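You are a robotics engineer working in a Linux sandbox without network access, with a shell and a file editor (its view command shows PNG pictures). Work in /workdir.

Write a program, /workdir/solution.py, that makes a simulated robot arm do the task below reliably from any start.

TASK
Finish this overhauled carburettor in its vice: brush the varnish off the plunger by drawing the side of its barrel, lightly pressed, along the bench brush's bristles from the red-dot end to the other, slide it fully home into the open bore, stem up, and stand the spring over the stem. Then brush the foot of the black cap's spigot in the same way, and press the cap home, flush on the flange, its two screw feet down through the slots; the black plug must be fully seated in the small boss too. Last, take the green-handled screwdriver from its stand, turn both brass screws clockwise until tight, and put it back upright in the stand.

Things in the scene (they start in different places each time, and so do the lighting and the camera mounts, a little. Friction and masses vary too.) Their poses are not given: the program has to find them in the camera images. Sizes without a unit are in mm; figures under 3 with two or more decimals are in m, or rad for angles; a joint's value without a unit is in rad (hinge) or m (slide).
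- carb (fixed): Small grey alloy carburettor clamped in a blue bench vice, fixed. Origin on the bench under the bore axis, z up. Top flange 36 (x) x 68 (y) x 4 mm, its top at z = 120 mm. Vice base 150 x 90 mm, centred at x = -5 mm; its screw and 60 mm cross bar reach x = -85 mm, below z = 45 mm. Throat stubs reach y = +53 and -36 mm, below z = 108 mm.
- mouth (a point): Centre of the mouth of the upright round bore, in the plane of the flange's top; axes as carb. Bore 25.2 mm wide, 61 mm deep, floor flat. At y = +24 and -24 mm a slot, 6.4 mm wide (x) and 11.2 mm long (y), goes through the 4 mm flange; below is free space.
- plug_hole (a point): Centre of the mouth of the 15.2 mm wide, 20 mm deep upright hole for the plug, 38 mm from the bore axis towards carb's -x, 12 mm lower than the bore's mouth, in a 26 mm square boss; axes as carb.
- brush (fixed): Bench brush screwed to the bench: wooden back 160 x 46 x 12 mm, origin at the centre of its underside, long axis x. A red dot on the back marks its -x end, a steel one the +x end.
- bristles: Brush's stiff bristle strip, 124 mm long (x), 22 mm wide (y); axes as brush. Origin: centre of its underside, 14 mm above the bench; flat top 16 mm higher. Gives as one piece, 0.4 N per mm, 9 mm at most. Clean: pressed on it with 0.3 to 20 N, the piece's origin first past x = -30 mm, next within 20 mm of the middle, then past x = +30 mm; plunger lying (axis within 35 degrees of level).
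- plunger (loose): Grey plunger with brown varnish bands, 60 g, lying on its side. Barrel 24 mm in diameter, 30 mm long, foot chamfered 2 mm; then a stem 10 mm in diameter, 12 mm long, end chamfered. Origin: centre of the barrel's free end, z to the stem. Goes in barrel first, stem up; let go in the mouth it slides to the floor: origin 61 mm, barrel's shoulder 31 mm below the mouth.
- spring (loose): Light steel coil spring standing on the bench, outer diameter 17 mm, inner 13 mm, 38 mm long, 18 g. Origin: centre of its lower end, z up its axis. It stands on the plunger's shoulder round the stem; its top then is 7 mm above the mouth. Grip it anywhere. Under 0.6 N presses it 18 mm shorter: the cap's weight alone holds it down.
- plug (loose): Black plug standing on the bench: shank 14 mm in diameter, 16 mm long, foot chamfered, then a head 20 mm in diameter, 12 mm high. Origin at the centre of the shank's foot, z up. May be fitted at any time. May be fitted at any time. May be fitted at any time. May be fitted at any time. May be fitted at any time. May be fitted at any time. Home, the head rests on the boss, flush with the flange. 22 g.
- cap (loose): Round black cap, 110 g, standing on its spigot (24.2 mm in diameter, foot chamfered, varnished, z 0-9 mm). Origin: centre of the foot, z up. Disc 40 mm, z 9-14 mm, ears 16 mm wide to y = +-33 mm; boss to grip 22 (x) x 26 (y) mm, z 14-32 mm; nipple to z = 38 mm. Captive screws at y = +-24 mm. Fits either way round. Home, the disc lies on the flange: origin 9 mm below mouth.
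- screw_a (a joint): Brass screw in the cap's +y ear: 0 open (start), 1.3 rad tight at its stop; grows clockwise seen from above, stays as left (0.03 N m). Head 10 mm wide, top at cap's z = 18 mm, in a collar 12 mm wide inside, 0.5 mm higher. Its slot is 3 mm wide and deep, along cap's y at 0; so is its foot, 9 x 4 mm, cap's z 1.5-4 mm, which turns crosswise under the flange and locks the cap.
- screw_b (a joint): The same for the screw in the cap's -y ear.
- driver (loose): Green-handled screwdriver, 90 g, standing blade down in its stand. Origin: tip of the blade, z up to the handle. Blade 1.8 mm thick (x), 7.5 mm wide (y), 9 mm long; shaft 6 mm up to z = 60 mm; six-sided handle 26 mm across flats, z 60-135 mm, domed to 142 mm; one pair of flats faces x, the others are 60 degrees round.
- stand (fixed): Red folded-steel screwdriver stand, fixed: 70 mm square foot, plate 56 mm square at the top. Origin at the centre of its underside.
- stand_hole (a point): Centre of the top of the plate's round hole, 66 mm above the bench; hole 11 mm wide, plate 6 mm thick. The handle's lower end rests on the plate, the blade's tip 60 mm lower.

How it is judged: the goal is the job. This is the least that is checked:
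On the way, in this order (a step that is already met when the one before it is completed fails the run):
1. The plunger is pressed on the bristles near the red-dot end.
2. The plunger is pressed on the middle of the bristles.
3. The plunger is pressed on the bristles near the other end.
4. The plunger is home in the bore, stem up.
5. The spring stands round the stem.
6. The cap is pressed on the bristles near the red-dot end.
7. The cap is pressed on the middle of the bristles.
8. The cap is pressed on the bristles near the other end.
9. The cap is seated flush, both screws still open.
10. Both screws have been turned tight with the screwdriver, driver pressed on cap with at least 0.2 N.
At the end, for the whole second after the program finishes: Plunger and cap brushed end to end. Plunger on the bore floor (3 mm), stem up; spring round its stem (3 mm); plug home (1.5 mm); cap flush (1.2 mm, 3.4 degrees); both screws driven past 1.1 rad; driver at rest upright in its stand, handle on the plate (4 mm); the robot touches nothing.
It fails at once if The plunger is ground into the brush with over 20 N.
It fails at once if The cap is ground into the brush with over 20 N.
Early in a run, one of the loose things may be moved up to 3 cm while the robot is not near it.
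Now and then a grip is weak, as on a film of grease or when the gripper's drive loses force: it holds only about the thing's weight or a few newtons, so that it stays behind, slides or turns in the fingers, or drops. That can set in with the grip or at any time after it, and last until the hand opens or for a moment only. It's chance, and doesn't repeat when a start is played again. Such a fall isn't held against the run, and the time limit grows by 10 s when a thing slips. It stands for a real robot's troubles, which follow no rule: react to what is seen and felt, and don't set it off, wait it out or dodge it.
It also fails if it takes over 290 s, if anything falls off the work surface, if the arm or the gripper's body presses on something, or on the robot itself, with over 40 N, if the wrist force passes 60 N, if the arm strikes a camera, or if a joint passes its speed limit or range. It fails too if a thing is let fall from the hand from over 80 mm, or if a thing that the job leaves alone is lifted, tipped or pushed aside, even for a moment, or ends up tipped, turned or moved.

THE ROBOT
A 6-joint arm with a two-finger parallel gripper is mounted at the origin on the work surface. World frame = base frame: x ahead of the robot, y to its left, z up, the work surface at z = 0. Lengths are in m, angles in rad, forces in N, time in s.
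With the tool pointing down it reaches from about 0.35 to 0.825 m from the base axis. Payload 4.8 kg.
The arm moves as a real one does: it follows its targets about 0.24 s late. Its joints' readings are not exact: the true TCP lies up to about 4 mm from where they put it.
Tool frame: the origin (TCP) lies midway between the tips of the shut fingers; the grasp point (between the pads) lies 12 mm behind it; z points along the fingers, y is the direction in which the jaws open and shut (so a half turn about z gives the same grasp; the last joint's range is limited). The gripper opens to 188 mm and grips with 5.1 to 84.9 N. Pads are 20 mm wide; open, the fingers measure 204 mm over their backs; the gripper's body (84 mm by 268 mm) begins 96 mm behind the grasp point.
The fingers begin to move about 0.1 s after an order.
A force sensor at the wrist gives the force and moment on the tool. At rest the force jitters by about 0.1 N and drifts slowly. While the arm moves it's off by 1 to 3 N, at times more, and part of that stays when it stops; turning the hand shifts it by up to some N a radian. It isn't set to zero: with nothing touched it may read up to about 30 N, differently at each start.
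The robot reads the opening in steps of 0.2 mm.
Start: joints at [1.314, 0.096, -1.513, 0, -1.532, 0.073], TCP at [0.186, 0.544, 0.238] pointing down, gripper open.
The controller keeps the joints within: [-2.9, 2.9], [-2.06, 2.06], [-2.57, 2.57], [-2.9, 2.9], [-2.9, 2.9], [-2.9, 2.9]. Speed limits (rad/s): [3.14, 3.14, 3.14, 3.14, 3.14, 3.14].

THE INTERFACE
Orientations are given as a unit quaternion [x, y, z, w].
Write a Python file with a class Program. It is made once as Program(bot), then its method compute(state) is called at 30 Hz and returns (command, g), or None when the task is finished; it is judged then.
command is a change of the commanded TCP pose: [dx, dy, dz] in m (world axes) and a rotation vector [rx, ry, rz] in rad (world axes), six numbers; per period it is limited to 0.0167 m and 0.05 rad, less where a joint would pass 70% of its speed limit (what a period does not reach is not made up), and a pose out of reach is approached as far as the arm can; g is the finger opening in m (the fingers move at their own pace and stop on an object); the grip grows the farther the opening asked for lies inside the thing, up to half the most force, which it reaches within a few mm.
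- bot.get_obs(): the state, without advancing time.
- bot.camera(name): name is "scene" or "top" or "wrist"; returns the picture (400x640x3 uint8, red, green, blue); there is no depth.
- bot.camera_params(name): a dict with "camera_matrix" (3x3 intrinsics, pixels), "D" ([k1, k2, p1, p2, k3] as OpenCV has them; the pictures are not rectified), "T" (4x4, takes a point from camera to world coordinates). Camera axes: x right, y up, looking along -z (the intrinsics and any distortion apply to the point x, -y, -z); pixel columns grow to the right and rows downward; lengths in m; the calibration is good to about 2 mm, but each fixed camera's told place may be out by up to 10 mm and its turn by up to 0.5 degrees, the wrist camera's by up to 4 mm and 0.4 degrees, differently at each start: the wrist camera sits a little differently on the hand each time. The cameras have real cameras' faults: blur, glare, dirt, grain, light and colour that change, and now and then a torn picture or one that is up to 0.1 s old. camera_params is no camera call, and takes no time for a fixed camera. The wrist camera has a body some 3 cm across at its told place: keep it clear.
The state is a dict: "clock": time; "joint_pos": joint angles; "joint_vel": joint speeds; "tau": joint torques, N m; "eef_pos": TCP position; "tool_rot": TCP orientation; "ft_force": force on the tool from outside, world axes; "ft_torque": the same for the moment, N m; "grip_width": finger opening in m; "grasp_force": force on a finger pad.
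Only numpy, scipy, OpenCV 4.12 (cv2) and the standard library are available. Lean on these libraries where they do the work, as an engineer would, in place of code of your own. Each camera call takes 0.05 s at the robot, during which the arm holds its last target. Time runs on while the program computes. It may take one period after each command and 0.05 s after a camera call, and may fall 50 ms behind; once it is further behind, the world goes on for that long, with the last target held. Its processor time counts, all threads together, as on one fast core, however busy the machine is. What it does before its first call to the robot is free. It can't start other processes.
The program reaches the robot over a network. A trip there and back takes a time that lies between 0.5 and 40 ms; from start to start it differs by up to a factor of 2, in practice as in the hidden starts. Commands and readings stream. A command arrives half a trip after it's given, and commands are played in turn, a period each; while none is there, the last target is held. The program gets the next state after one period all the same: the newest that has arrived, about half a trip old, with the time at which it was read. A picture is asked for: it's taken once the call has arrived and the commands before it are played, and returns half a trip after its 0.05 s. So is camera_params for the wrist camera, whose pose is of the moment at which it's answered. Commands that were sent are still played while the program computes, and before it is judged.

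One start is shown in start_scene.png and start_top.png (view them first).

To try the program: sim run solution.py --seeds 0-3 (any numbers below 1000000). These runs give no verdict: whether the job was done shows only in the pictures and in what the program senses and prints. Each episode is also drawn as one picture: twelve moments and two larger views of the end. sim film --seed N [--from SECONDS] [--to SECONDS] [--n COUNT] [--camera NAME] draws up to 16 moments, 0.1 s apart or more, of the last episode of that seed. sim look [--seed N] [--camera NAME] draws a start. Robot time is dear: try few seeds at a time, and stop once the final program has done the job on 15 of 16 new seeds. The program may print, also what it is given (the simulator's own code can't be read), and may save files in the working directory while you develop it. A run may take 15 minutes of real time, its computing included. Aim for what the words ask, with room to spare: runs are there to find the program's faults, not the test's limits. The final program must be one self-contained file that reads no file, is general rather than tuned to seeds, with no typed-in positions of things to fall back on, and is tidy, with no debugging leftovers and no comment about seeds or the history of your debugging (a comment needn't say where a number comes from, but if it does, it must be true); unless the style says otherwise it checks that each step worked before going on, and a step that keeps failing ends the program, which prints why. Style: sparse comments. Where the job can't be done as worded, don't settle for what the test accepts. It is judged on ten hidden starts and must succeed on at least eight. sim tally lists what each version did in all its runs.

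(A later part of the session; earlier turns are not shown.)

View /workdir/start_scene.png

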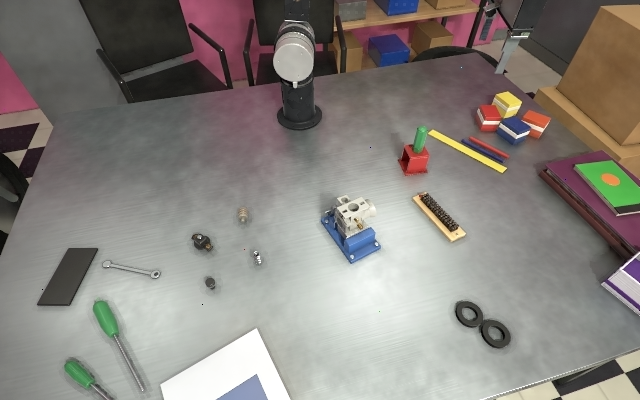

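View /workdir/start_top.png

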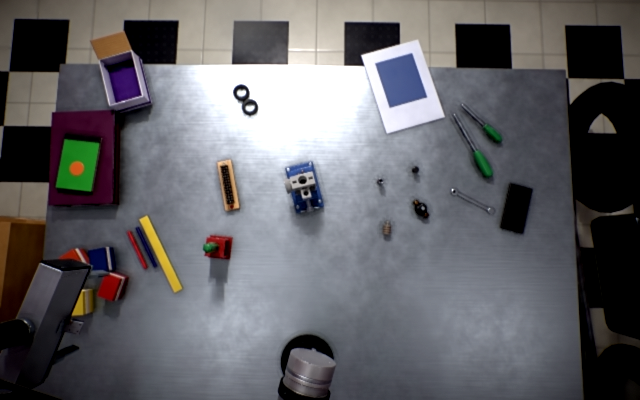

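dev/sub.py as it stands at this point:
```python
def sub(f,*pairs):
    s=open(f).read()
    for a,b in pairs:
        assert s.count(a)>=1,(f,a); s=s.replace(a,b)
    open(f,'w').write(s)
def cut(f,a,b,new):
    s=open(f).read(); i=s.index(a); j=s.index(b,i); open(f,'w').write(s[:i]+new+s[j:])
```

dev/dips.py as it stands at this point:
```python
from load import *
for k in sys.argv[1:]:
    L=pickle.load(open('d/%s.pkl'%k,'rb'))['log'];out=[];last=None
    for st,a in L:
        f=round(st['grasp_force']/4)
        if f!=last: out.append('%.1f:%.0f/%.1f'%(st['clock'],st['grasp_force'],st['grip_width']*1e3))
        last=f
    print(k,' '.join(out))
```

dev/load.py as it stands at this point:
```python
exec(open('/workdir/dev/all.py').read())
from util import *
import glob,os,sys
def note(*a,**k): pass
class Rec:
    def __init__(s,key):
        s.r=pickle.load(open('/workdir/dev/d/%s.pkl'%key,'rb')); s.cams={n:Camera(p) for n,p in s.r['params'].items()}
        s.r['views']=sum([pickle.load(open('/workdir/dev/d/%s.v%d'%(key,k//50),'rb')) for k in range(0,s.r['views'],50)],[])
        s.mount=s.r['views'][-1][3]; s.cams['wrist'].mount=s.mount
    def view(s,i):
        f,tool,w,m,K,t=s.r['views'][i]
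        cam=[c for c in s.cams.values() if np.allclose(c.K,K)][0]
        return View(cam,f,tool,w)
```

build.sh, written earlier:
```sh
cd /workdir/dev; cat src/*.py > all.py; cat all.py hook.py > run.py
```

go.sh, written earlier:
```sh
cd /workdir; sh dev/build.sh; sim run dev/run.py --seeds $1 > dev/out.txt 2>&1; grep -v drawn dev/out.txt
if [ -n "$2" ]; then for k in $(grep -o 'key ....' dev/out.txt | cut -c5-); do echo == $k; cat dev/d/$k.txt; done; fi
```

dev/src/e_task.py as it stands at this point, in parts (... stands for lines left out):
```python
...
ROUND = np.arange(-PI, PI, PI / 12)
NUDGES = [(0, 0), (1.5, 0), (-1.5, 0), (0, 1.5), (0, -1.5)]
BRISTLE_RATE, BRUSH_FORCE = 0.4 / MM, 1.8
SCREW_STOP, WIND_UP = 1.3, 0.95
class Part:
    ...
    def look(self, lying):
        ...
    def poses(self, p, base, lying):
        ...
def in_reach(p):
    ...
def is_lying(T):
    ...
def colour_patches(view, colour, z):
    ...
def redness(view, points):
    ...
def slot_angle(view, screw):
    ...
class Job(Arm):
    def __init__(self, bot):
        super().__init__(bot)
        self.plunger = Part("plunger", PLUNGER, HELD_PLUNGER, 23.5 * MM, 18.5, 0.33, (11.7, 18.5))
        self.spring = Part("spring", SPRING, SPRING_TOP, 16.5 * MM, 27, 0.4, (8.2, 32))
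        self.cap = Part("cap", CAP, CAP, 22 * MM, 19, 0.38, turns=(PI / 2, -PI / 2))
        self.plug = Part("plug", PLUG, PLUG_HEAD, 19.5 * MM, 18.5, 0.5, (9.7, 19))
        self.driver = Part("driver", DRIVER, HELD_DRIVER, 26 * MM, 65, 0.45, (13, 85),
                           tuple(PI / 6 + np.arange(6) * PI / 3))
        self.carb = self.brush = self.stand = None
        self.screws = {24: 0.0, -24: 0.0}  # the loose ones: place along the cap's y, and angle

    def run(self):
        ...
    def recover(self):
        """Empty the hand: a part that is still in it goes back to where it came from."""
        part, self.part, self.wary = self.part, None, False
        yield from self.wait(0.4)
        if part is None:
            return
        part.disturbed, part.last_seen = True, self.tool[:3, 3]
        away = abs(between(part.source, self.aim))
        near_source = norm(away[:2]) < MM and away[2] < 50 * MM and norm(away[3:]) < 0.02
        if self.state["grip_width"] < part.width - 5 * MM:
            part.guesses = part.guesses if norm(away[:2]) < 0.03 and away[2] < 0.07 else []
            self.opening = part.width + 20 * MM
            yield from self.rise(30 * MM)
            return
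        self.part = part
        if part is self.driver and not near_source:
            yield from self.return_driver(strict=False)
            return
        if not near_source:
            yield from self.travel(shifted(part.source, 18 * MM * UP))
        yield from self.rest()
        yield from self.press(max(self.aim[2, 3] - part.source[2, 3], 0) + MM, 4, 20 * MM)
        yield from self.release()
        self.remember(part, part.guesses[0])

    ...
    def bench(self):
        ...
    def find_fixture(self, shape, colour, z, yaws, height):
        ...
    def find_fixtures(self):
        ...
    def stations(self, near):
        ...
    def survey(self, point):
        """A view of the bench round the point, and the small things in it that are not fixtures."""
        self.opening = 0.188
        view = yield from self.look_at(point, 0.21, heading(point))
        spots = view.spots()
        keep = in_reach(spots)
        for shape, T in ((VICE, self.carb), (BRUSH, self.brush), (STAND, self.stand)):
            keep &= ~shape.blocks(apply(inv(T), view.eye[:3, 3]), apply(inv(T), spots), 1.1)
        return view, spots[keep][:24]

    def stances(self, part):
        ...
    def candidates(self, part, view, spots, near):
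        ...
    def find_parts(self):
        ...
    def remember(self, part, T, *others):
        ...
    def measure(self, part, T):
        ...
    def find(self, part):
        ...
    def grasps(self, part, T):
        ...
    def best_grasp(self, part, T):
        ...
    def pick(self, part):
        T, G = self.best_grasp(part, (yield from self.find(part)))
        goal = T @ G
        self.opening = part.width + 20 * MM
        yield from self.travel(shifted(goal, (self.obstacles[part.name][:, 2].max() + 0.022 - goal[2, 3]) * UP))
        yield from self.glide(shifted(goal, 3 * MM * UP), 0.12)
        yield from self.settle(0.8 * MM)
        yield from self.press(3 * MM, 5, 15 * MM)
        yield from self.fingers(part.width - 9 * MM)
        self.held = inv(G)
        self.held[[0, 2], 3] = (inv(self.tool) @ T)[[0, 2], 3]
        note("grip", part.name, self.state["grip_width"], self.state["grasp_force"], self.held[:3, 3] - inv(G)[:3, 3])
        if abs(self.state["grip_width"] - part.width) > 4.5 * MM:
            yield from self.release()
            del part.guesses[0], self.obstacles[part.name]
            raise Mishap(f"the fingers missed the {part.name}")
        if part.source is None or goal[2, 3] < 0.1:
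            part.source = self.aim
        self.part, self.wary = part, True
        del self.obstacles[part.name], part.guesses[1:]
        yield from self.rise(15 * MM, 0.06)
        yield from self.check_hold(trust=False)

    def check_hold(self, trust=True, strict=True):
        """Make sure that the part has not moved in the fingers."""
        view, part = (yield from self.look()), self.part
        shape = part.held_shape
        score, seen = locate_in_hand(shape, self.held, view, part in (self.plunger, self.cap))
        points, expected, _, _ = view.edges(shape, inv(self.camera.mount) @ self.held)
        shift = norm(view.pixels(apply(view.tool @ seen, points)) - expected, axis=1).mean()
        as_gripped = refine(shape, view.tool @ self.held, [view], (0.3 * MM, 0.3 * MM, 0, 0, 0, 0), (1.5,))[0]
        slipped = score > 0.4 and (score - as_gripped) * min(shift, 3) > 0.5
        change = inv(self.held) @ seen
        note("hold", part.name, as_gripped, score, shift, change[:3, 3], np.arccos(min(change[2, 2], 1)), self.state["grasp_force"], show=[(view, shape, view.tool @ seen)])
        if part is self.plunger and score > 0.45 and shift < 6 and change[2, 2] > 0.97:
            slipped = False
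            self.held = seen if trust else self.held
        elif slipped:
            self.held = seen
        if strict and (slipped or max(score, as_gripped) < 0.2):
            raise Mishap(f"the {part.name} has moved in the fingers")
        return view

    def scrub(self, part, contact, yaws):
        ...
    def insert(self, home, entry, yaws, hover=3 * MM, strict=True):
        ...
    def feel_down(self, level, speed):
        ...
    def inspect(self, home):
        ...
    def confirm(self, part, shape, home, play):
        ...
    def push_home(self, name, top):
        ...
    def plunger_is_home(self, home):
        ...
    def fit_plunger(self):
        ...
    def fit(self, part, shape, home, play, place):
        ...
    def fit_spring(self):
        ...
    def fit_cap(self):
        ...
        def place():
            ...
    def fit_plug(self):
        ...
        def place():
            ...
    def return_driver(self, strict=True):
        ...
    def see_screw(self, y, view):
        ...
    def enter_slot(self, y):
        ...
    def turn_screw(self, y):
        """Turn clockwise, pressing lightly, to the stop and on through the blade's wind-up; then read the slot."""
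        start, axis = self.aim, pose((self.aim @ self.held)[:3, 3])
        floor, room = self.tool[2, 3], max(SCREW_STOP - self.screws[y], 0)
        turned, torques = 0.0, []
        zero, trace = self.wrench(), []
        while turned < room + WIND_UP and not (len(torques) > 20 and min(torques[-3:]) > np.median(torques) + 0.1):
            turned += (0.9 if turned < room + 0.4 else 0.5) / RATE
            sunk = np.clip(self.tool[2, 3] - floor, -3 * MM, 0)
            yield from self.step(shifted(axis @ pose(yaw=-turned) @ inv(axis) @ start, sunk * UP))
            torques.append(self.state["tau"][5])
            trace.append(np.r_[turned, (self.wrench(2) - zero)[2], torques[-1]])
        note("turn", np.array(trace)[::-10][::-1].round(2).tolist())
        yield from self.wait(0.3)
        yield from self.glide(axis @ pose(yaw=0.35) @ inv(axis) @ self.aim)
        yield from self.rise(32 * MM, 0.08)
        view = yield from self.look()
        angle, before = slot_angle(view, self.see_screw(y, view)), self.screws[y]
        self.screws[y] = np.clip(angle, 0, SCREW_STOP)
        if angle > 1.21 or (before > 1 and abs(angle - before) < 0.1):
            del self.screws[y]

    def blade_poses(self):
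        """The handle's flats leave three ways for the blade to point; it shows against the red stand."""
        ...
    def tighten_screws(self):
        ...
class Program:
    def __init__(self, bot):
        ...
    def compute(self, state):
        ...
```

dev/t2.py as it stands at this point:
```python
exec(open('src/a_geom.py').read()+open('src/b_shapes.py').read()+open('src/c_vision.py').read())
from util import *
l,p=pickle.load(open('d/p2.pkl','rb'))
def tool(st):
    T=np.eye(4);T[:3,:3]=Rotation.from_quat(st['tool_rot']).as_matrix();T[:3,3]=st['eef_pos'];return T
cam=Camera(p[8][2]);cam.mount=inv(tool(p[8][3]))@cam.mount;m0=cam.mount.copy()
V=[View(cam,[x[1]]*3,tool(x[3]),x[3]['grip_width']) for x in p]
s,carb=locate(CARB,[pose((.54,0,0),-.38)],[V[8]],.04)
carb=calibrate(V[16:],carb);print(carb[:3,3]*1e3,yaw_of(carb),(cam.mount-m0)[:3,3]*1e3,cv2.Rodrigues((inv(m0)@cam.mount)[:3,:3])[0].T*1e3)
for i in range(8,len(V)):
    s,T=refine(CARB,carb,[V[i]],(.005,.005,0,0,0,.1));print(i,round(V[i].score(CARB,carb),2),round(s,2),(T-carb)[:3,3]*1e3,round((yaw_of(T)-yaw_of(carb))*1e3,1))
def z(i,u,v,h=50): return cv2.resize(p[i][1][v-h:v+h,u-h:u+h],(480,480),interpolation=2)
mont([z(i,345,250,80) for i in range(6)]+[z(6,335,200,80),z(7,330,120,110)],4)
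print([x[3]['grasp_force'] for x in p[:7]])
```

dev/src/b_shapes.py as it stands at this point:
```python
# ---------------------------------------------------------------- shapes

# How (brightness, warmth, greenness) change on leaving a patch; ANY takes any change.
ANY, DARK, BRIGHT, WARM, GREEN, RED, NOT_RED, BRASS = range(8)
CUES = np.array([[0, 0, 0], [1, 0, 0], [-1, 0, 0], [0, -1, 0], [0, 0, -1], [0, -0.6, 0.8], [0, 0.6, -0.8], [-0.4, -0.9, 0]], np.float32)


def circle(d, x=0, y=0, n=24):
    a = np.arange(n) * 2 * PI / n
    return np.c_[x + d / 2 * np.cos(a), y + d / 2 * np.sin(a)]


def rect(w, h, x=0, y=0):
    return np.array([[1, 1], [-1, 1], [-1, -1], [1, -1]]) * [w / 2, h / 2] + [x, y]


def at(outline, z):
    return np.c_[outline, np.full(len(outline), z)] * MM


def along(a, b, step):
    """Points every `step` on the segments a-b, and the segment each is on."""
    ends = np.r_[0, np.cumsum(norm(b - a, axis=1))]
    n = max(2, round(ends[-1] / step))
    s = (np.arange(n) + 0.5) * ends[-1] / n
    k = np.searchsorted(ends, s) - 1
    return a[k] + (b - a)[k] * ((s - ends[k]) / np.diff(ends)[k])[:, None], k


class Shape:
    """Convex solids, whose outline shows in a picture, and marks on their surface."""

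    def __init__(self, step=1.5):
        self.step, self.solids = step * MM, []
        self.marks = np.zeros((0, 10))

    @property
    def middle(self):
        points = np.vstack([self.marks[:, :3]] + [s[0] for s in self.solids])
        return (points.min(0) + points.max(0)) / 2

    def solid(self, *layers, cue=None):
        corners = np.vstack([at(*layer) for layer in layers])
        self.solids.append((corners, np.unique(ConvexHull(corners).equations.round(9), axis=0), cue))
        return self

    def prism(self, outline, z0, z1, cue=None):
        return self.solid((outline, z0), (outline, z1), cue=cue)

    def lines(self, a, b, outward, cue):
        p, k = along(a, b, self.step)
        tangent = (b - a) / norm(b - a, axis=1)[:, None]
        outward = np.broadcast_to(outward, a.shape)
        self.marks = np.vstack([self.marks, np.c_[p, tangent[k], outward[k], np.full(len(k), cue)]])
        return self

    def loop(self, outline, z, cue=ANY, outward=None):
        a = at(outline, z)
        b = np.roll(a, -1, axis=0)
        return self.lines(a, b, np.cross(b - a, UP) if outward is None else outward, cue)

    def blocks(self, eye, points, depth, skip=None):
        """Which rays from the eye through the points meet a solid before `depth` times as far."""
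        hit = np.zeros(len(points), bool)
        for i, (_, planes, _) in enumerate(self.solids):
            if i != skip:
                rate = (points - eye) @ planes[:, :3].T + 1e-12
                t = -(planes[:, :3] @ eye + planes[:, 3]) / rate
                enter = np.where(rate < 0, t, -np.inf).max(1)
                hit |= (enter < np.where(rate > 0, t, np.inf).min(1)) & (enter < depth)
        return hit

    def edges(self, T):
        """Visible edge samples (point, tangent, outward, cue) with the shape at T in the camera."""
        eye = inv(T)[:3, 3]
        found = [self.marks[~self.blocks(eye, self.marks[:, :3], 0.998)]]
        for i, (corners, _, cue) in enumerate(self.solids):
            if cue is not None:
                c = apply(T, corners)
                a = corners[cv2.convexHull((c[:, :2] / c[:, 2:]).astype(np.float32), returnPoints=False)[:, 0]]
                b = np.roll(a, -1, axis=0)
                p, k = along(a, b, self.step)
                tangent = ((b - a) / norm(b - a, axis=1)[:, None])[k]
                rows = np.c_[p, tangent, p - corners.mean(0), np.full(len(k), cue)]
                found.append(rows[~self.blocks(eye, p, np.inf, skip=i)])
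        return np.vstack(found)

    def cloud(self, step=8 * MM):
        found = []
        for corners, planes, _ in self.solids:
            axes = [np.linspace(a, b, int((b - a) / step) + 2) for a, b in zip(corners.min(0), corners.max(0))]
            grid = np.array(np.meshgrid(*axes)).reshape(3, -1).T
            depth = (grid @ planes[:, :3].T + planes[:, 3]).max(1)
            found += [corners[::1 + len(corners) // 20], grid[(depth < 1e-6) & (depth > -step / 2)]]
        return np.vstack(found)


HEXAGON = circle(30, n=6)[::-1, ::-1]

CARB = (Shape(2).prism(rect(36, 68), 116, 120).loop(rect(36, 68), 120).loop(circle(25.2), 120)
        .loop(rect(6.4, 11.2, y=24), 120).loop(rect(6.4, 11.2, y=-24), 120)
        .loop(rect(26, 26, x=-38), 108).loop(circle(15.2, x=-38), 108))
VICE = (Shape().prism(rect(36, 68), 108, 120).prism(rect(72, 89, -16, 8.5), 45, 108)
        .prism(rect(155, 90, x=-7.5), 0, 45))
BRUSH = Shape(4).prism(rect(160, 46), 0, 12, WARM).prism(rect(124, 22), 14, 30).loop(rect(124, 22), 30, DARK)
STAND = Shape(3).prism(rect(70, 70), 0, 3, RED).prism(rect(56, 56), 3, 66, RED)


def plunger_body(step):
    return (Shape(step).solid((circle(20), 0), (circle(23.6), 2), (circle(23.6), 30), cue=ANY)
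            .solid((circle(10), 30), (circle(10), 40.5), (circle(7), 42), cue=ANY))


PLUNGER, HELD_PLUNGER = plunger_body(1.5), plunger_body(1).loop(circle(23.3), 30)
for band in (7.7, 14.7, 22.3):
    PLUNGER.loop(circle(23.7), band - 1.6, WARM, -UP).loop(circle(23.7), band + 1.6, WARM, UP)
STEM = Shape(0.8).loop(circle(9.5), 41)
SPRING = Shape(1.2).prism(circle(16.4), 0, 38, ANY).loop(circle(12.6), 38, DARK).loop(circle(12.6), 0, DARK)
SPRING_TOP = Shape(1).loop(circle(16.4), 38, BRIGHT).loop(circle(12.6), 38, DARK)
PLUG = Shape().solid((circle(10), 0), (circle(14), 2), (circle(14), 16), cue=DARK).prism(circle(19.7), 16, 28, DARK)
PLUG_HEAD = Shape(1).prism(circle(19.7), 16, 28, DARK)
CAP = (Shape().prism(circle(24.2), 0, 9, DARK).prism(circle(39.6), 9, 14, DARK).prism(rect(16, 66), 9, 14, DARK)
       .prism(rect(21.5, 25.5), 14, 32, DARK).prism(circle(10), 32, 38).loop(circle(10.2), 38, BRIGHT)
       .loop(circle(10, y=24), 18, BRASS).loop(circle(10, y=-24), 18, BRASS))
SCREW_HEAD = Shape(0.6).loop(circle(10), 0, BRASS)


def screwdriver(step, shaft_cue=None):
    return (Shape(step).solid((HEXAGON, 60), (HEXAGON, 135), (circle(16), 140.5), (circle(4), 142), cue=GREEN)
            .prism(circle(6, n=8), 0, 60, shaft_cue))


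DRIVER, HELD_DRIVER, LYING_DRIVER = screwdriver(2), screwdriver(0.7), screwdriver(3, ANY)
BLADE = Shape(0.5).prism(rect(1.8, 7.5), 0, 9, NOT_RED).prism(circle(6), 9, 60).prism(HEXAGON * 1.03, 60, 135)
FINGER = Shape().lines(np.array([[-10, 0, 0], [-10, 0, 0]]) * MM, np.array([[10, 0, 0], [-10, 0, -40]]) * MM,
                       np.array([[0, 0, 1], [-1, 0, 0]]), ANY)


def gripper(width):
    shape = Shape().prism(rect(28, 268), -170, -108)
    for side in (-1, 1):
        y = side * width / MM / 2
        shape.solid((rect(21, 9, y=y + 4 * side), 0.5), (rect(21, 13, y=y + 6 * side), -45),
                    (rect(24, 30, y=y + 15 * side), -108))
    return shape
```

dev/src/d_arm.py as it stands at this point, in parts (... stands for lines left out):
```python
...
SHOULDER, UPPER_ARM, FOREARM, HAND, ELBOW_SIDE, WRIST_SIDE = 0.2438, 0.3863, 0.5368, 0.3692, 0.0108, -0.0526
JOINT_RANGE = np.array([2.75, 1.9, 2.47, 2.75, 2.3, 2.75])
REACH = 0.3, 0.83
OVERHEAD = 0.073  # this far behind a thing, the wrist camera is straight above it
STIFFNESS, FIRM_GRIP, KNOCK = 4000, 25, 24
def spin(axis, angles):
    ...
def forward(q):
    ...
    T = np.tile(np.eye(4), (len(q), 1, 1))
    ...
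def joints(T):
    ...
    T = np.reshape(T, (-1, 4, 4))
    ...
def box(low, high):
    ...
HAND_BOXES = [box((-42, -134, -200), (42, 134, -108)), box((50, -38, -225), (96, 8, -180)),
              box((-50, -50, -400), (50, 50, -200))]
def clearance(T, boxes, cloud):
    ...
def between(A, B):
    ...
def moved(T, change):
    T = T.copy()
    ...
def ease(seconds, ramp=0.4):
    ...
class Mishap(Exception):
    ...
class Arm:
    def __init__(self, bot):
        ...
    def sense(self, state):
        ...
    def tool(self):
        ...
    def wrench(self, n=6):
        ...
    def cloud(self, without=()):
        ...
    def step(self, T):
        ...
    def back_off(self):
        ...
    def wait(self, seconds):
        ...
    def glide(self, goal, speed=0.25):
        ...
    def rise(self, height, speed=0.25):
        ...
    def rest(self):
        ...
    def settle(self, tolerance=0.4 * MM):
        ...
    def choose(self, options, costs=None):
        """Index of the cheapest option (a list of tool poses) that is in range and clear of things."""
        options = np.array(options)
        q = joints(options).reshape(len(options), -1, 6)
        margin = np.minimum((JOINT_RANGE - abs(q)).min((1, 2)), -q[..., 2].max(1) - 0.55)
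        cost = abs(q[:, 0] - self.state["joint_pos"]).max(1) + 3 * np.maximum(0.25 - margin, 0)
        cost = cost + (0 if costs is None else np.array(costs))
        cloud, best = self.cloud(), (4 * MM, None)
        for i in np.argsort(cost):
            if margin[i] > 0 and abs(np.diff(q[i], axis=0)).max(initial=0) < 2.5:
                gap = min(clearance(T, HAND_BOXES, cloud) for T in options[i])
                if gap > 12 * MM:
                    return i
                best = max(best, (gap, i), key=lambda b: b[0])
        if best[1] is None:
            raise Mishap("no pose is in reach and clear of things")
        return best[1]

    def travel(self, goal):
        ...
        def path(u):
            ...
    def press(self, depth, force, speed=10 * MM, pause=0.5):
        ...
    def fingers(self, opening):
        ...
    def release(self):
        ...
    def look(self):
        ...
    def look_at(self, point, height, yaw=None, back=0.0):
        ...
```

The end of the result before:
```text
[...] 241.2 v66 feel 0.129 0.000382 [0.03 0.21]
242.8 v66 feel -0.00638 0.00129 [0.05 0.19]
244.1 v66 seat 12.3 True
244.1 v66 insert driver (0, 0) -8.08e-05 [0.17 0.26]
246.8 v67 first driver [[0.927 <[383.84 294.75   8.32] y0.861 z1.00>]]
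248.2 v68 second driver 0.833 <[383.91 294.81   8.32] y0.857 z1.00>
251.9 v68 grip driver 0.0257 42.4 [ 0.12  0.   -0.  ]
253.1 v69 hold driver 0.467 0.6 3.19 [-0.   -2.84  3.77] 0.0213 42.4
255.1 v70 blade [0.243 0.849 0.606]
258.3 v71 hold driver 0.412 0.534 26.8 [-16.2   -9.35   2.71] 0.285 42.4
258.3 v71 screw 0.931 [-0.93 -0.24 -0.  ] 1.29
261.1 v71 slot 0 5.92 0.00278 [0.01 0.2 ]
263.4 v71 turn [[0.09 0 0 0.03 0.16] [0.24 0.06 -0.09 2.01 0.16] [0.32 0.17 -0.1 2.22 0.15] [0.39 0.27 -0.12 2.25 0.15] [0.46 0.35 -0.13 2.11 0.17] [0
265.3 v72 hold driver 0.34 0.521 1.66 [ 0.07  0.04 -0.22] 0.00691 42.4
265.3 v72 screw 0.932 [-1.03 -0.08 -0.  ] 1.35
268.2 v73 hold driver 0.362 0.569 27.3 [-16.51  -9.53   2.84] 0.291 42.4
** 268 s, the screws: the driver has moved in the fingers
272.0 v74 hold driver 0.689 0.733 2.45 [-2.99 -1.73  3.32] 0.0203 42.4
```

```bash
cd /workdir/dev; python3 - <<'E'
from sub import *
f='src/e_task.py'
sub(f,("SPRING, SPRING_TOP, 16.5","SPRING, SPRING, 16.5"),("max(score, as_gripped) < 0.2","max(score, as_gripped) < 0.15"),
("""            del self.screws[y]
""","""            del self.screws[y]
        elif angle < before + 0.1:
            raise Mishap("the screw has not turned")
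"""))
E
cat > brief.sh <<'E'
for k in $(grep -o 'key ....' /workdir/dev/out.txt | cut -c5-); do echo == $k; grep -E "${1:-\*\*|slot|turn|screw |blade|second|insert|brush|push|back|calib}" /workdir/dev/d/$k.txt | cut -c1-190; done
E
time sh go.sh 7-10; sh brief.sh;  python3 dips.py $(grep -o 'key ....' out.txt | cut -c5-)
```

```text
seed 7: ran (174.3 s, 6.28 s of it while the program computed)
  peaks (forces smoothed over 0.04 s; joint_speed as a share of its limit): {'wrist_N': 12.46, 'joint_speed': 0.53}
  printed:
    key cf83
    105 s, the plug: the grip on the plug has slackened
    Done after 173 s.
seed 8: ran (160.93 s, 5.92 s of it while the program computed)
  peaks (forces smoothed over 0.04 s; joint_speed as a share of its limit): {'wrist_N': 9.78, 'joint_speed': 0.48}
  printed:
    key c071
    Done after 159 s.
seed 9: ran (163.46 s, 6.16 s of it while the program computed)
  peaks (forces smoothed over 0.04 s; joint_speed as a share of its limit): {'wrist_N': 14.3, 'joint_speed': 0.52}
  printed:
    key c00a
    Done after 162 s.
seed 10: ran (52.78 s, 4.28 s of it while the program computed)
  peaks (forces smoothed over 0.04 s; joint_speed as a share of its limit): {'wrist_N': 3.86, 'joint_speed': 0.52}
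  printed:
    key 72b9
    21 s, the plunger: no pose is in reach and clear of things
    24 s, the plunger: no pose is in reach and clear of things
    28 s, the plunger: no pose is in reach and clear of things
    31 s, the plunger: no pose is in reach and clear of things
    39 s, the plunger: the grip on the plunger has slackened
    51 s, the plunger: the grip on the plunger has slackened
    Stopped: the plunger keeps failing.
4 run
== cf83
13.0 v8 calib [0.735 0.706 0.662 0.728] <[542.01  51.22   2.44] y-0.218 z1.00> <[  72.97  -12.62 -200.51] y-4.708 z0.97>
20.9 v11 second plunger 0.472 <[ 422.4  -212.38   14.14] y0.291 z0.00>
32.5 v13 brush 1.47 0.00124
37.1 v14 brushed 1.81
43.8 v15 insert plunger (0, 0) 0.000557 [ 0.08 -0.14]
51.3 v19 second spring 0.581 <[ 555.53 -223.64    2.44] y-0.131 z1.00>
61.6 v21 insert spring (0, 0) 0.00123 [ 0.17 -0.23]
69.4 v25 second cap 0.767 <[ 458.27 -366.91    2.44] y-3.749 z1.00>
80.4 v27 brush 1.86 0.00117
85.0 v28 brushed 1.67
92.3 v29 insert cap (0, 0) -0.000156 [ 0.53 -0.17]
99.2 v33 second plug 0.632 <[ 628.18 -316.02    2.44] y0.070 z1.00>
** 105 s, the plug: the grip on the plug has slackened
112.0 v36 second plug 0.628 <[ 628.   -315.96    2.44] y0.010 z1.00>
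124.4 v38 insert plug (0, 0) -0.000845 [ 0.06 -0.01]
131.2 v42 second driver 0.791 <[380.16 289.24   8.44] y-0.177 z1.00>
138.3 v44 blade [0.862 0.475 0.141]
141.4 v45 screw 0.957 [-0.16  0.7   0.  ] 0.0857
145.4 v45 slot 0 6.24 0.00289 [0.04 0.13]
148.4 v45 turn [[0.3 0.22 0.16] [0.6 -0.26 0.17] [0.9 -0.19 0.2] [1.2 -0.4 0.2] [1.5 -0.24 0.19] [1.76 -0.33 0.18] [1.93 -0.07 0.19] [2.09 0.28 0.21] [2.26 -0.1 0.22]]
150.6 v46 screw 0.907 [-1.09  0.03 -0.  ] 1.44
153.9 v47 screw 0.938 [-1.32 -0.11 -0.  ] -0.0514
156.7 v47 slot 0 5.73 0.00293 [ 0.08 -0.13]
159.7 v47 turn [[0.3 1.03 0.15] [0.6 0.35 0.18] [0.9 1.14 0.19] [1.2 0.26 0.2] [1.5 -0.26 0.2] [1.76 0.86 0.18] [1.93 0.22 0.18] [2.09 0.2 0.21] [2.26 0.4 0.22]]
162.0 v48 screw 0.88 [-0.92 -0.51 -0.  ] 1.41
170.3 v49 insert driver (0, 0) -5.37e-05 [0.15 0.11]
172.6 v50 back 0.798 <[381.25 288.99   8.44] y0.128 z1.00>
** Done after 173 s.
== c071
12.8 v8 calib [0.666 0.695 0.662 0.707] <[522.53  59.75   2.2 ] y0.231 z1.00> <[  74.33  -12.64 -200.37] y1.568 z0.97>
20.7 v11 second plunger 0.513 <[ 412.12 -218.31   13.9 ] y-0.082 z0.00>
32.2 v13 brush 1.22 0.00124
36.9 v14 brushed 2.1
43.5 v15 insert plunger (0, 0) 0.000481 [ 0.04 -0.22]
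51.2 v19 second spring 0.603 <[ 583.45 -223.67    2.2 ] y0.033 z1.00>
61.4 v21 insert spring (0, 0) 0.00122 [ 0.21 -0.21]
68.9 v25 second cap 0.752 <[ 605.33 -327.21    2.2 ] y-3.806 z1.00>
78.8 v27 brush 1.09 0.00118
83.4 v28 brushed 1.89
90.6 v29 insert cap (0, 0) -0.000673 [ 0.74 -0.16]
97.9 v33 second plug 0.665 <[ 456.89 -378.95    2.2 ] y0.008 z1.00>
110.1 v35 insert plug (0, 0) -0.000447 [ 0.16 -0.25]
117.0 v39 second driver 0.785 <[345.65 289.83   8.2 ] y0.678 z1.00>
124.0 v41 blade [0.262 0.412 0.564]
127.1 v42 screw 0.92 [ 0.13  0.39 -0.  ] -0.0463
129.9 v42 slot 0 5.85 0.00283 [ 0.19 -0.3 ]
132.9 v42 turn [[0.3 0.53 0.16] [0.6 0.57 0.17] [0.9 0.87 0.19] [1.2 0.38 0.19] [1.5 0.11 0.2] [1.76 0.19 0.18] [1.93 0.23 0.2] [2.09 0.65 0.21] [2.26 0.7 0.22]]
135.1 v43 screw 0.924 [-0.15  0.65 -0.  ] 1.26
138.5 v44 screw 0.908 [-1.45  0.18 -0.  ] -0.00426
143.3 v44 slot 0 5.69 0.00281 [ 0.13 -0.38]
146.3 v44 turn [[0.3 0.46 0.16] [0.6 -0.13 0.17] [0.9 0.03 0.2] [1.2 0.07 0.2] [1.5 0.57 0.2] [1.76 0.46 0.19] [1.93 0.18 0.18] [2.09 0.24 0.22] [2.26 0.58 0.22]]
148.6 v45 screw 0.909 [-1.36  0.53 -0.  ] 1.27
157.0 v46 insert driver (0, 0) -4.36e-05 [0.1  0.07]
159.2 v47 back 0.769 <[346.51 289.81   8.2 ] y0.283 z1.00>
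** Done after 159 s.
== c00a
13.1 v8 calib [0.766 0.654 0.643 0.644] <[558.06  -7.03   1.76] y0.220 z1.00> <[  73.48  -15.9  -200.09] y-4.712 z0.97>
21.2 v11 second plunger 0.484 <[ 397.87 -216.85   13.46] y0.014 z0.00>
32.8 v13 brush 1.33 0.00125
37.5 v14 brushed 1.9
44.5 v15 insert plunger (0, 0) 0.000424 [-0.04 -0.05]
51.9 v19 second spring 0.633 <[ 601.67 -321.63    1.76] y0.081 z1.00>
62.2 v21 insert spring (0, 0) 0.00126 [ 0.22 -0.21]
69.9 v25 second cap 0.717 <[ 558.08 -198.1     1.76] y0.257 z1.00>
80.3 v27 brush 1.63 0.00121
85.0 v28 brushed 1.52
92.4 v29 insert cap (0, 0) -0.000145 [ 0.39 -0.14]
100.0 v33 second plug 0.592 <[ 483.42 -353.04    1.76] y0.063 z1.00>
112.1 v35 insert plug (0, 0) -0.000384 [ 0.09 -0.26]
119.3 v39 second driver 0.752 <[341.84 287.24   7.76] y-0.101 z1.00>
126.2 v41 blade [0.693 0.348 0.161]
129.5 v42 screw 0.941 [ 0.31 -0.18  0.  ] 0.0985
134.2 v42 slot 0 5.95 0.00278 [ 0.06 -0.13]
137.2 v42 turn [[0.3 -0.65 0.16] [0.6 -0.34 0.18] [0.9 0.57 0.2] [1.2 -0.02 0.19] [1.5 -0.54 0.2] [1.76 0.49 0.19] [1.93 0.29 0.19] [2.09 0.18 0.21] [2.26 0.38 0.22]]
139.5 v43 screw 0.912 [ 0.06 -0.03  0.  ] 1.3
142.9 v44 screw 0.913 [-0.89 -0.02 -0.  ] 0.0629
145.7 v44 slot 0 5.92 0.00272 [ 0.09 -0.3 ]
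148.7 v44 turn [[0.3 1.72 0.16] [0.6 2.03 0.19] [0.9 2.48 0.19] [1.2 2.4 0.2] [1.5 2.74 0.2] [1.76 2.37 0.19] [1.93 2.84 0.2] [2.09 3.11 0.22] [2.26 2.44 0.23]]
150.9 v45 screw 0.906 [-0.56  0.22 -0.  ] 1.33
159.6 v46 insert driver (0, 0) -9.26e-05 [ 0.23 -0.04]
161.8 v47 back 0.761 <[342.41 287.64   7.76] y0.982 z1.00>
** Done after 162 s.
== 72b9
12.9 v8 calib [0.719 0.709 0.686 0.722] <[563.54 -14.45   2.24] y-0.279 z1.00> <[  75.7   -11.89 -203.28] y-4.709 z0.97>
20.7 v11 second plunger 0.533 <[ 392.25 -214.87   13.94] y0.197 z0.00>
** 21 s, the plunger: no pose is in reach and clear of things
24.2 v13 second plunger 0.535 <[ 392.28 -214.92   13.94] y0.200 z0.00>
** 24 s, the plunger: no pose is in reach and clear of things
27.8 v15 second plunger 0.544 <[ 392.24 -214.96   13.94] y0.200 z0.00>
** 28 s, the plunger: no pose is in reach and clear of things
31.3 v17 second plunger 0.538 <[ 392.26 -214.99   13.94] y0.203 z0.00>
** 31 s, the plunger: no pose is in reach and clear of things
34.9 v19 second plunger 0.527 <[ 392.24 -214.82   13.94] y0.194 z0.00>
** 39 s, the plunger: the grip on the plunger has slackened
44.7 v21 second plunger 0.536 <[ 392.23 -215.24   13.94] y0.194 z0.00>
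** 51 s, the plunger: the grip on the plunger has slackened
** Stopped: the plunger keeps failing.
cf83 0.0:0/188.2 24.9:18/23.4 25.0:42/22.8 44.0:0/24.5 54.4:28/16.5 54.4:42/15.8 61.7:0/17.5 72.5:11/21.7 72.5:42/21.7 92.4:0/23.4 102.3:22/19.4 102.3:42/18.8 105.0:13/19.2 105.0:4/19.6 105.0:2/19.8 105.1:43/18.8 108.7:0/20.3 115.0:21/19.4 115.1:42/18.8 124.5:0/20.5 134.9:11/26.0 134.9:42/25.7 170.5:0/27.4
c071 0.0:0/188.2 24.6:17/23.4 24.7:42/22.8 43.7:0/24.5 54.2:28/16.5 54.2:42/15.8 61.5:0/17.5 72.0:11/21.7 72.0:42/21.7 90.7:0/23.4 100.9:21/19.4 100.9:42/18.8 110.2:0/20.5 120.6:21/26.0 120.6:42/25.7 157.1:0/27.4
c00a 0.0:0/188.2 25.1:17/23.4 25.2:42/22.8 44.6:0/24.5 54.9:29/16.5 54.9:42/15.8 62.4:0/17.5 73.0:11/21.7 73.0:42/21.7 92.5:0/23.4 103.0:22/19.4 103.0:42/18.8 112.2:0/20.5 122.8:11/26.0 122.9:42/25.7 159.7:0/27.4
72b9 0.0:0/188.2 38.9:18/23.4 38.9:42/22.8 39.1:18/23.2 39.1:6/23.6 40.6:0/25.5 48.7:18/23.4 48.8:42/22.8 51.5:24/23.0

real	6m3.237s
user	0m0.042s
sys	0m0.029s
```

```bash
cd /workdir/dev; python3 - <<'E'
from sub import *
f='src/e_task.py'
sub('src/b_shapes.py',("""prism(rect(36, 68), 108, 120).prism(rect(72, 89, -16, 8.5), 45, 108)
        .prism(rect(155, 90, x=-7.5), 0, 45))""","""prism(rect(36, 68), 108, 120).prism(rect(44, 89, y=8.5), 45, 108)
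        .prism(rect(84, 30, x=-10), 45, 108).prism(rect(155, 90, x=-7.5), 0, 45))"""))
sub(f,("range(6):\n                try","range(8):\n                try"),
("""        T, G = self.best_grasp(part, (yield from self.find(part)))
        goal = T @ G
""","""        T = yield from self.find(part)
        try:
            grasp = self.best_grasp(part, T)
        except Mishap:
            if not is_lying(T):
                raise
            yield from self.shift(part, T)
            grasp = self.best_grasp(part, (yield from self.find(part)))
        yield from self.grip(part, *grasp)
        yield from self.check_hold(trust=False)

    def shift(self, part, T):
        \"\"\"Lay a part, with a grip from straight above, where the slanting grip has room.\"\"\"
        height, where = part.lying
        grips = [hand(((height - 4) * MM, 0, where * MM), 0, -PI / 2) @ pose(yaw=a) for a in (0, PI)]
        G = grips[self.choose([[T @ G] for G in grips])]
        centre, slanting = (T @ offset(z=where))[:3, 3], self.grasps(part, T)[0][1]
        clutter = self.clutter[norm((self.clutter - centre)[:, :2], axis=1) > 0.04]
        others = cKDTree(np.vstack([self.cloud([part.name]), clutter])[:, :2])
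        points = [centre] + [centre + d for size in (100, 200) for d in at(circle(size, n=8), 0)]
        places = [pose(p, heading(p) + a, PI / 2) @ offset(z=-where) for p in points for a in (-0.6, 0, 0.6)
                  if others.query(p[:2])[0] > 0.055]
        if not places:
            raise Mishap(f"there is no room to lay the {part.name} down")
        place = places[self.choose([[P @ G, P @ slanting] for P in places], [10 * norm((P - T)[:3, 3]) for P in places])]
        yield from self.grip(part, T, G)
        part.source, part.guesses = place @ G, [place]
        yield from self.put_down()

    def grip(self, part, T, G):
        goal = T @ G
"""),
("0.06)\n        yield from self.check_hold(trust=False)\n","0.06)\n"),
("        return view, spots[keep][:24]","        self.clutter = np.vstack([self.clutter, spots[keep][:24]])\n        return view, spots[keep][:24]"),
("self.brush = self.stand = None\n","self.brush = self.stand = None\n        self.clutter = np.zeros((0, 3))\n"),
("""        near_source = norm(away[:2]) < MM and away[2] < 50 * MM and norm(away[3:]) < 0.02
""",""),
("""        self.part = part
        if part is self.driver and not near_source:
            yield from self.return_driver(strict=False)
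            return
        if not near_source:
            yield from self.travel(""","""        self.part = part
        yield from self.put_down()

    def put_down(self):
        part, self.wary = self.part, False
        away = abs(between(part.source, self.aim))
        if norm(away[:2]) > MM or away[2] > 50 * MM or norm(away[3:]) > 0.02:
            if part is self.driver and not is_lying(part.guesses[0]):
                return (yield from self.return_driver(strict=False))
            yield from self.travel("""))
sub('src/d_arm.py',("(4 * MM, None)","(6 * MM, None)"))
E
sh build.sh; cat > t15.py <<'E'
from load import *
J=Job.__new__(Job);J.state={'joint_pos':np.array([-.4,0,-1.9,0,-1.2,0])};J.obstacles={};J.spring=None
J.plunger=P=Part("plunger", PLUNGER, HELD_PLUNGER, 23.5 * MM, 18.5, 0.33, (11.7, 18.5))
carb=pose((.56354,-.01445,.002),-.279);c=apply(carb,VICE.cloud());print(len(c))
T=pose((.39225,-.21487,.01394),.197,PI/2);G=J.grasps(P,T)[0][1];print(clearance(T@G,HAND_BOXES,c),joints(T@G))
E
python3 t15.py; cat >> hook.py <<'E'

# ---- fault injection: open the fingers once, a set time after a part is first gripped
FAULTS=eval(open('/workdir/dev/faults.txt').read())
_P2=Program
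class Program(_P2):
    t0={};until=0
    def compute(s,st):
        o=super().compute(st)
        p=s.job.part;F=FAULTS.get(s.key,{})
        if p: s.t0.setdefault(p.name,st['clock'])
        if p and p.name in F and st['clock']>s.t0[p.name]+F[p.name]:
            del F[p.name]; s.until=st['clock']+.45; s.w=p.width+.012; print('INJECT',p.name,st['clock'],st['eef_pos'])
        if o is not None and st['clock']<s.until:
            st['grasp_force']=42; return o[0],s.w
        return o
E
echo "{'c071':{'plunger':2.2,'plug':1.75},'c00a':{'spring':1.8,'cap':1.75}}" > faults.txt
python3 - <<'E'
import pickle,numpy as np
for k in ('c071','c00a'):
    L=pickle.load(open('d/%s.pkl'%k,'rb'))['log'];t=np.array([l[0]['clock'] for l in L]);f=np.array([l[0]['grasp_force'] for l in L])
    for i in np.flatnonzero((f[1:]>40)&(f[:-1]<=40)):
        print(k,round(t[i],1),[tuple((L[np.searchsorted(t,t[i]+d)][0]['eef_pos']*1e3).round().astype(int).tolist()) for d in (1.8,2,2.2,2.5,3)])
E
```

```text
1810
0.0004850845728525106 [[-0.178  0.631 -1.521 -0.265 -1.734 -0.315]]
c071 24.6 [(431, -220, 27), (431, -220, 30), (431, -220, 54), (432, -220, 120), (433, -220, 172)]
c071 54.2 [(584, -224, 44), (583, -224, 52), (584, -224, 85), (585, -224, 139), (586, -161, 157)]
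c071 72.0 [(606, -327, 36), (605, -327, 43), (607, -327, 69), (606, -326, 83), (643, -173, 87)]
c071 100.9 [(457, -379, 36), (457, -379, 47), (458, -379, 83), (458, -380, 142), (479, -336, 161)]
c071 120.6 [(346, 290, 88), (346, 289, 96), (346, 290, 115), (346, 290, 139), (351, 302, 145)]
c00a 25.1 [(417, -216, 26), (416, -217, 29), (417, -217, 54), (418, -217, 120), (418, -217, 172)]
c00a 54.9 [(602, -322, 44), (601, -321, 52), (602, -322, 85), (603, -322, 139), (607, -261, 157)]
c00a 73.0 [(558, -198, 36), (558, -198, 41), (559, -199, 69), (560, -199, 135), (563, -182, 173)]
c00a 103.0 [(484, -353, 35), (483, -353, 43), (484, -353, 76), (485, -354, 138), (499, -321, 161)]
c00a 122.8 [(342, 287, 88), (342, 287, 98), (342, 287, 118), (342, 287, 140), (355, 294, 144)]
```

```bash
cd /workdir/dev && cat go.sh build.sh hook.py faults.txt brief.sh; wc src/*; cat src/a_geom.py src/b_shapes.py
```

```bash
cd /workdir/dev && cat src/c_vision.py
```

```bash
cd /workdir/dev && cat src/d_arm.py
```

```bash
cd /workdir/dev && head -c 28000 src/e_task.py
```

```bash
cd /workdir/dev && tail -c +28001 src/e_task.py
```

```text
cd /workdir; sh dev/build.sh; sim run dev/run.py --seeds $1 > dev/out.txt 2>&1; grep -v drawn dev/out.txt
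if [ -n "$2" ]; then for k in $(grep -o 'key ....' dev/out.txt | cut -c5-); do echo == $k; cat dev/d/$k.txt; done; fi
cd /workdir/dev; cat src/*.py > all.py; cat all.py hook.py > run.py

# ---- dev recording
import pickle,os,time,zlib
np.set_printoptions(precision=2,suppress=True,linewidth=220)
REC=dict(views=[],show=[],log=[],notes=[])
_vi=View.__init__
def _init(s,camera,frames,*a):
    _vi(s,camera,frames,*a); s.idx=len(REC['views']); REC['views'].append(([np.maximum(np.minimum(*frames[:2]),np.minimum(np.maximum(*frames[:2]),frames[2]))]*3,s.tool,s.width,camera.mount.copy(),camera.K,CLK[0]))
View.__init__=_init
CLK=[0]
def fmt(a):
    if isinstance(a,np.ndarray) and a.shape==(4,4): return '<%s y%.3f z%.2f>'%(a[:3,3]*1e3,yaw_of(a),a[2,2])
    if isinstance(a,np.ndarray): return str(a*1e3).replace('\n','')
    if isinstance(a,list): return '['+' '.join(map(fmt,a))+']'
    if isinstance(a,(float,np.floating)): return '%.3g'%a
    return str(a)
def note(*a,show=()):
    line='%.1f v%d '%(CLK[0],len(REC['views'])-1)+' '.join(map(fmt,a)); REC['notes'].append(line)
    for v,s,T in show: REC['show'].append((v.idx,[k for k,x in globals().items() if x is s][0],T,'%.0f %s'%(CLK[0],a[0]),v.camera.mount.copy()))
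import builtins
def print(*a):
    builtins.print(*a); REC['notes'].append('** '+' '.join(map(str,a)))
_P=Program
class Program(_P):
    def __init__(s,bot):
        REC['params']={n:bot.camera_params(n) for n in ('scene','top','wrist')}
        s.key='%04x'%(zlib.crc32(REC['params']['top']['T'].tobytes())&0xffff); builtins.print('key',s.key)
        super().__init__(bot)
    def compute(s,st):
        CLK[0]=st['clock']; REC['log'].append((st,s.job.aim))
        try: o=super().compute(st)
        except Exception:
            import traceback; print(traceback.format_exc()); o=None
        if st['clock']>289 and o is not None: print('TIMEOUT'); o=None
        if o is None or len(REC['log'])%60==0: open('/workdir/dev/d/%s.txt'%s.key,'w').write('\n'.join(REC['notes'])+'\n')
        if o is None:
            for k in range(0,len(REC['views']),50): pickle.dump(REC['views'][k:k+50],open('/workdir/dev/d/%s.v%d'%(s.key,k//50),'wb'))
            REC['views']=len(REC['views']); pickle.dump(REC,open('/workdir/dev/d/%s.pkl'%s.key,'wb'))
        return o

# ---- fault injection: open the fingers once, a set time after a part is first gripped
FAULTS=eval(open('/workdir/dev/faults.txt').read())
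_P2=Program
class Program(_P2):
    t0={};until=0
    def compute(s,st):
        o=super().compute(st)
        p=s.job.part;F=FAULTS.get(s.key,{})
        if p: s.t0.setdefault(p.name,st['clock'])
        if p and p.name in F and st['clock']>s.t0[p.name]+F[p.name]:
            del F[p.name]; s.until=st['clock']+.45; s.w=p.width+.012; print('INJECT',p.name,st['clock'],st['eef_pos'])
        if o is not None and st['clock']<s.until:
            st['grasp_force']=42; return o[0],s.w
        return o
{'c071':{'plunger':2.2,'plug':1.75},'c00a':{'spring':1.8,'cap':1.75}}
for k in $(grep -o 'key ....' /workdir/dev/out.txt | cut -c5-); do echo == $k; grep -E "${1:-\*\*|slot|turn|screw |blade|second|insert|brush|push|back|calib}" /workdir/dev/d/$k.txt | cut -c1-190; done
   65   246  1609 src/a_geom.py
  147   845  6843 src/b_shapes.py
  231  1612 12014 src/c_vision.py
  250  1359 10876 src/d_arm.py
  635  4075 32757 src/e_task.py
 1328  8137 64099 total
"""Finishes the carburettor: plunger, spring, cap, plug, then both screws.

Things are found by fitting their edges in the wrist camera's pictures. Every step is a
generator that yields one command a period. Shapes are given in mm, all else in m.
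"""
from collections import deque
from dataclasses import dataclass, field
from itertools import product

import cv2
import numpy as np
from scipy.optimize import least_squares
from scipy.spatial import ConvexHull, cKDTree
from scipy.spatial.transform import Rotation

cv2.setNumThreads(1)
MM, PI, RATE = 1e-3, np.pi, 30
UP = np.array([0.0, 0.0, 1.0])
inv, norm = np.linalg.inv, np.linalg.norm


def pose(p=(0, 0, 0), yaw=0.0, pitch=0.0):
    c, s, cp, sp = np.cos(yaw), np.sin(yaw), np.cos(pitch), np.sin(pitch)
    return np.array([[c * cp, -s, c * sp, p[0]], [s * cp, c, s * sp, p[1]], [-sp, 0, cp, p[2]], [0, 0, 0, 1.0]])


def offset(x=0.0, y=0.0, z=0.0):
    return pose((x * MM, y * MM, z * MM))


def hand(p, yaw=0.0, lean=0.0):
    """Tool pointing down, its camera side towards yaw, and leaning over that way."""
    return pose(p, yaw, lean) @ np.diag([1.0, -1, -1, 1])


def twist(x):
    T = np.eye(4)
    T[:3, :3], T[:3, 3] = cv2.Rodrigues(np.array(x[3:6], float))[0], x[:3]
    return T


def shifted(T, d):
    return pose(d) @ T


def apply(T, points):
    return points @ T[:3, :3].T + T[:3, 3]


def heading(v):
    return np.arctan2(v[1], v[0])


def yaw_of(T):
    return heading(T[:, 1]) - PI / 2


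def facing(tool):
    return heading(tool[:, 1]) + PI / 2


def wrap(a, period=2 * PI):
    return (a + period / 2) % period - period / 2


# ---------------------------------------------------------------- shapes

# How (brightness, warmth, greenness) change on leaving a patch; ANY takes any change.
ANY, DARK, BRIGHT, WARM, GREEN, RED, NOT_RED, BRASS = range(8)
CUES = np.array([[0, 0, 0], [1, 0, 0], [-1, 0, 0], [0, -1, 0], [0, 0, -1], [0, -0.6, 0.8], [0, 0.6, -0.8], [-0.4, -0.9, 0]], np.float32)


def circle(d, x=0, y=0, n=24):
    a = np.arange(n) * 2 * PI / n
    return np.c_[x + d / 2 * np.cos(a), y + d / 2 * np.sin(a)]


def rect(w, h, x=0, y=0):
    return np.array([[1, 1], [-1, 1], [-1, -1], [1, -1]]) * [w / 2, h / 2] + [x, y]


def at(outline, z):
    return np.c_[outline, np.full(len(outline), z)] * MM


def along(a, b, step):
    """Points every `step` on the segments a-b, and the segment each is on."""
    ends = np.r_[0, np.cumsum(norm(b - a, axis=1))]
    n = max(2, round(ends[-1] / step))
    s = (np.arange(n) + 0.5) * ends[-1] / n
    k = np.searchsorted(ends, s) - 1
    return a[k] + (b - a)[k] * ((s - ends[k]) / np.diff(ends)[k])[:, None], k


class Shape:
    """Convex solids, whose outline shows in a picture, and marks on their surface."""

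    def __init__(self, step=1.5):
        self.step, self.solids = step * MM, []
        self.marks = np.zeros((0, 10))

    @property
    def middle(self):
        points = np.vstack([self.marks[:, :3]] + [s[0] for s in self.solids])
        return (points.min(0) + points.max(0)) / 2

    def solid(self, *layers, cue=None):
        corners = np.vstack([at(*layer) for layer in layers])
        self.solids.append((corners, np.unique(ConvexHull(corners).equations.round(9), axis=0), cue))
        return self

    def prism(self, outline, z0, z1, cue=None):
        return self.solid((outline, z0), (outline, z1), cue=cue)

    def lines(self, a, b, outward, cue):
        p, k = along(a, b, self.step)
        tangent = (b - a) / norm(b - a, axis=1)[:, None]
        outward = np.broadcast_to(outward, a.shape)
        self.marks = np.vstack([self.marks, np.c_[p, tangent[k], outward[k], np.full(len(k), cue)]])
        return self

    def loop(self, outline, z, cue=ANY, outward=None):
        a = at(outline, z)
        b = np.roll(a, -1, axis=0)
        return self.lines(a, b, np.cross(b - a, UP) if outward is None else outward, cue)

    def blocks(self, eye, points, depth, skip=None):
        """Which rays from the eye through the points meet a solid before `depth` times as far."""
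        hit = np.zeros(len(points), bool)
        for i, (_, planes, _) in enumerate(self.solids):
            if i != skip:
                rate = (points - eye) @ planes[:, :3].T + 1e-12
                t = -(planes[:, :3] @ eye + planes[:, 3]) / rate
                enter = np.where(rate < 0, t, -np.inf).max(1)
                hit |= (enter < np.where(rate > 0, t, np.inf).min(1)) & (enter < depth)
        return hit

    def edges(self, T):
        """Visible edge samples (point, tangent, outward, cue) with the shape at T in the camera."""
        eye = inv(T)[:3, 3]
        found = [self.marks[~self.blocks(eye, self.marks[:, :3], 0.998)]]
        for i, (corners, _, cue) in enumerate(self.solids):
            if cue is not None:
                c = apply(T, corners)
                a = corners[cv2.convexHull((c[:, :2] / c[:, 2:]).astype(np.float32), returnPoints=False)[:, 0]]
                b = np.roll(a, -1, axis=0)
                p, k = along(a, b, self.step)
                tangent = ((b - a) / norm(b - a, axis=1)[:, None])[k]
                rows = np.c_[p, tangent, p - corners.mean(0), np.full(len(k), cue)]
                found.append(rows[~self.blocks(eye, p, np.inf, skip=i)])
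        return np.vstack(found)

    def cloud(self, step=8 * MM):
        found = []
        for corners, planes, _ in self.solids:
            axes = [np.linspace(a, b, int((b - a) / step) + 2) for a, b in zip(corners.min(0), corners.max(0))]
            grid = np.array(np.meshgrid(*axes)).reshape(3, -1).T
            depth = (grid @ planes[:, :3].T + planes[:, 3]).max(1)
            found += [corners[::1 + len(corners) // 20], grid[(depth < 1e-6) & (depth > -step / 2)]]
        return np.vstack(found)


HEXAGON = circle(30, n=6)[::-1, ::-1]

CARB = (Shape(2).prism(rect(36, 68), 116, 120).loop(rect(36, 68), 120).loop(circle(25.2), 120)
        .loop(rect(6.4, 11.2, y=24), 120).loop(rect(6.4, 11.2, y=-24), 120)
        .loop(rect(26, 26, x=-38), 108).loop(circle(15.2, x=-38), 108))
VICE = (Shape().prism(rect(36, 68), 108, 120).prism(rect(44, 89, y=8.5), 45, 108)
        .prism(rect(84, 30, x=-10), 45, 108).prism(rect(155, 90, x=-7.5), 0, 45))
BRUSH = Shape(4).prism(rect(160, 46), 0, 12, WARM).prism(rect(124, 22), 14, 30).loop(rect(124, 22), 30, DARK)
STAND = Shape(3).prism(rect(70, 70), 0, 3, RED).prism(rect(56, 56), 3, 66, RED)


def plunger_body(step):
    return (Shape(step).solid((circle(20), 0), (circle(23.6), 2), (circle(23.6), 30), cue=ANY)
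            .solid((circle(10), 30), (circle(10), 40.5), (circle(7), 42), cue=ANY))


PLUNGER, HELD_PLUNGER = plunger_body(1.5), plunger_body(1).loop(circle(23.3), 30)
for band in (7.7, 14.7, 22.3):
    PLUNGER.loop(circle(23.7), band - 1.6, WARM, -UP).loop(circle(23.7), band + 1.6, WARM, UP)
STEM = Shape(0.8).loop(circle(9.5), 41)
SPRING = Shape(1.2).prism(circle(16.4), 0, 38, ANY).loop(circle(12.6), 38, DARK).loop(circle(12.6), 0, DARK)
SPRING_TOP = Shape(1).loop(circle(16.4), 38, BRIGHT).loop(circle(12.6), 38, DARK)
PLUG = Shape().solid((circle(10), 0), (circle(14), 2), (circle(14), 16), cue=DARK).prism(circle(19.7), 16, 28, DARK)
PLUG_HEAD = Shape(1).prism(circle(19.7), 16, 28, DARK)
CAP = (Shape().prism(circle(24.2), 0, 9, DARK).prism(circle(39.6), 9, 14, DARK).prism(rect(16, 66), 9, 14, DARK)
       .prism(rect(21.5, 25.5), 14, 32, DARK).prism(circle(10), 32, 38).loop(circle(10.2), 38, BRIGHT)
       .loop(circle(10, y=24), 18, BRASS).loop(circle(10, y=-24), 18, BRASS))
SCREW_HEAD = Shape(0.6).loop(circle(10), 0, BRASS)


def screwdriver(step, shaft_cue=None):
    return (Shape(step).solid((HEXAGON, 60), (HEXAGON, 135), (circle(16), 140.5), (circle(4), 142), cue=GREEN)
            .prism(circle(6, n=8), 0, 60, shaft_cue))


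DRIVER, HELD_DRIVER, LYING_DRIVER = screwdriver(2), screwdriver(0.7), screwdriver(3, ANY)
BLADE = Shape(0.5).prism(rect(1.8, 7.5), 0, 9, NOT_RED).prism(circle(6), 9, 60).prism(HEXAGON * 1.03, 60, 135)
FINGER = Shape().lines(np.array([[-10, 0, 0], [-10, 0, 0]]) * MM, np.array([[10, 0, 0], [-10, 0, -40]]) * MM,
                       np.array([[0, 0, 1], [-1, 0, 0]]), ANY)


def gripper(width):
    shape = Shape().prism(rect(28, 268), -170, -108)
    for side in (-1, 1):
        y = side * width / MM / 2
        shape.solid((rect(21, 9, y=y + 4 * side), 0.5), (rect(21, 13, y=y + 6 * side), -45),
                    (rect(24, 30, y=y + 15 * side), -108))
    return shape
```

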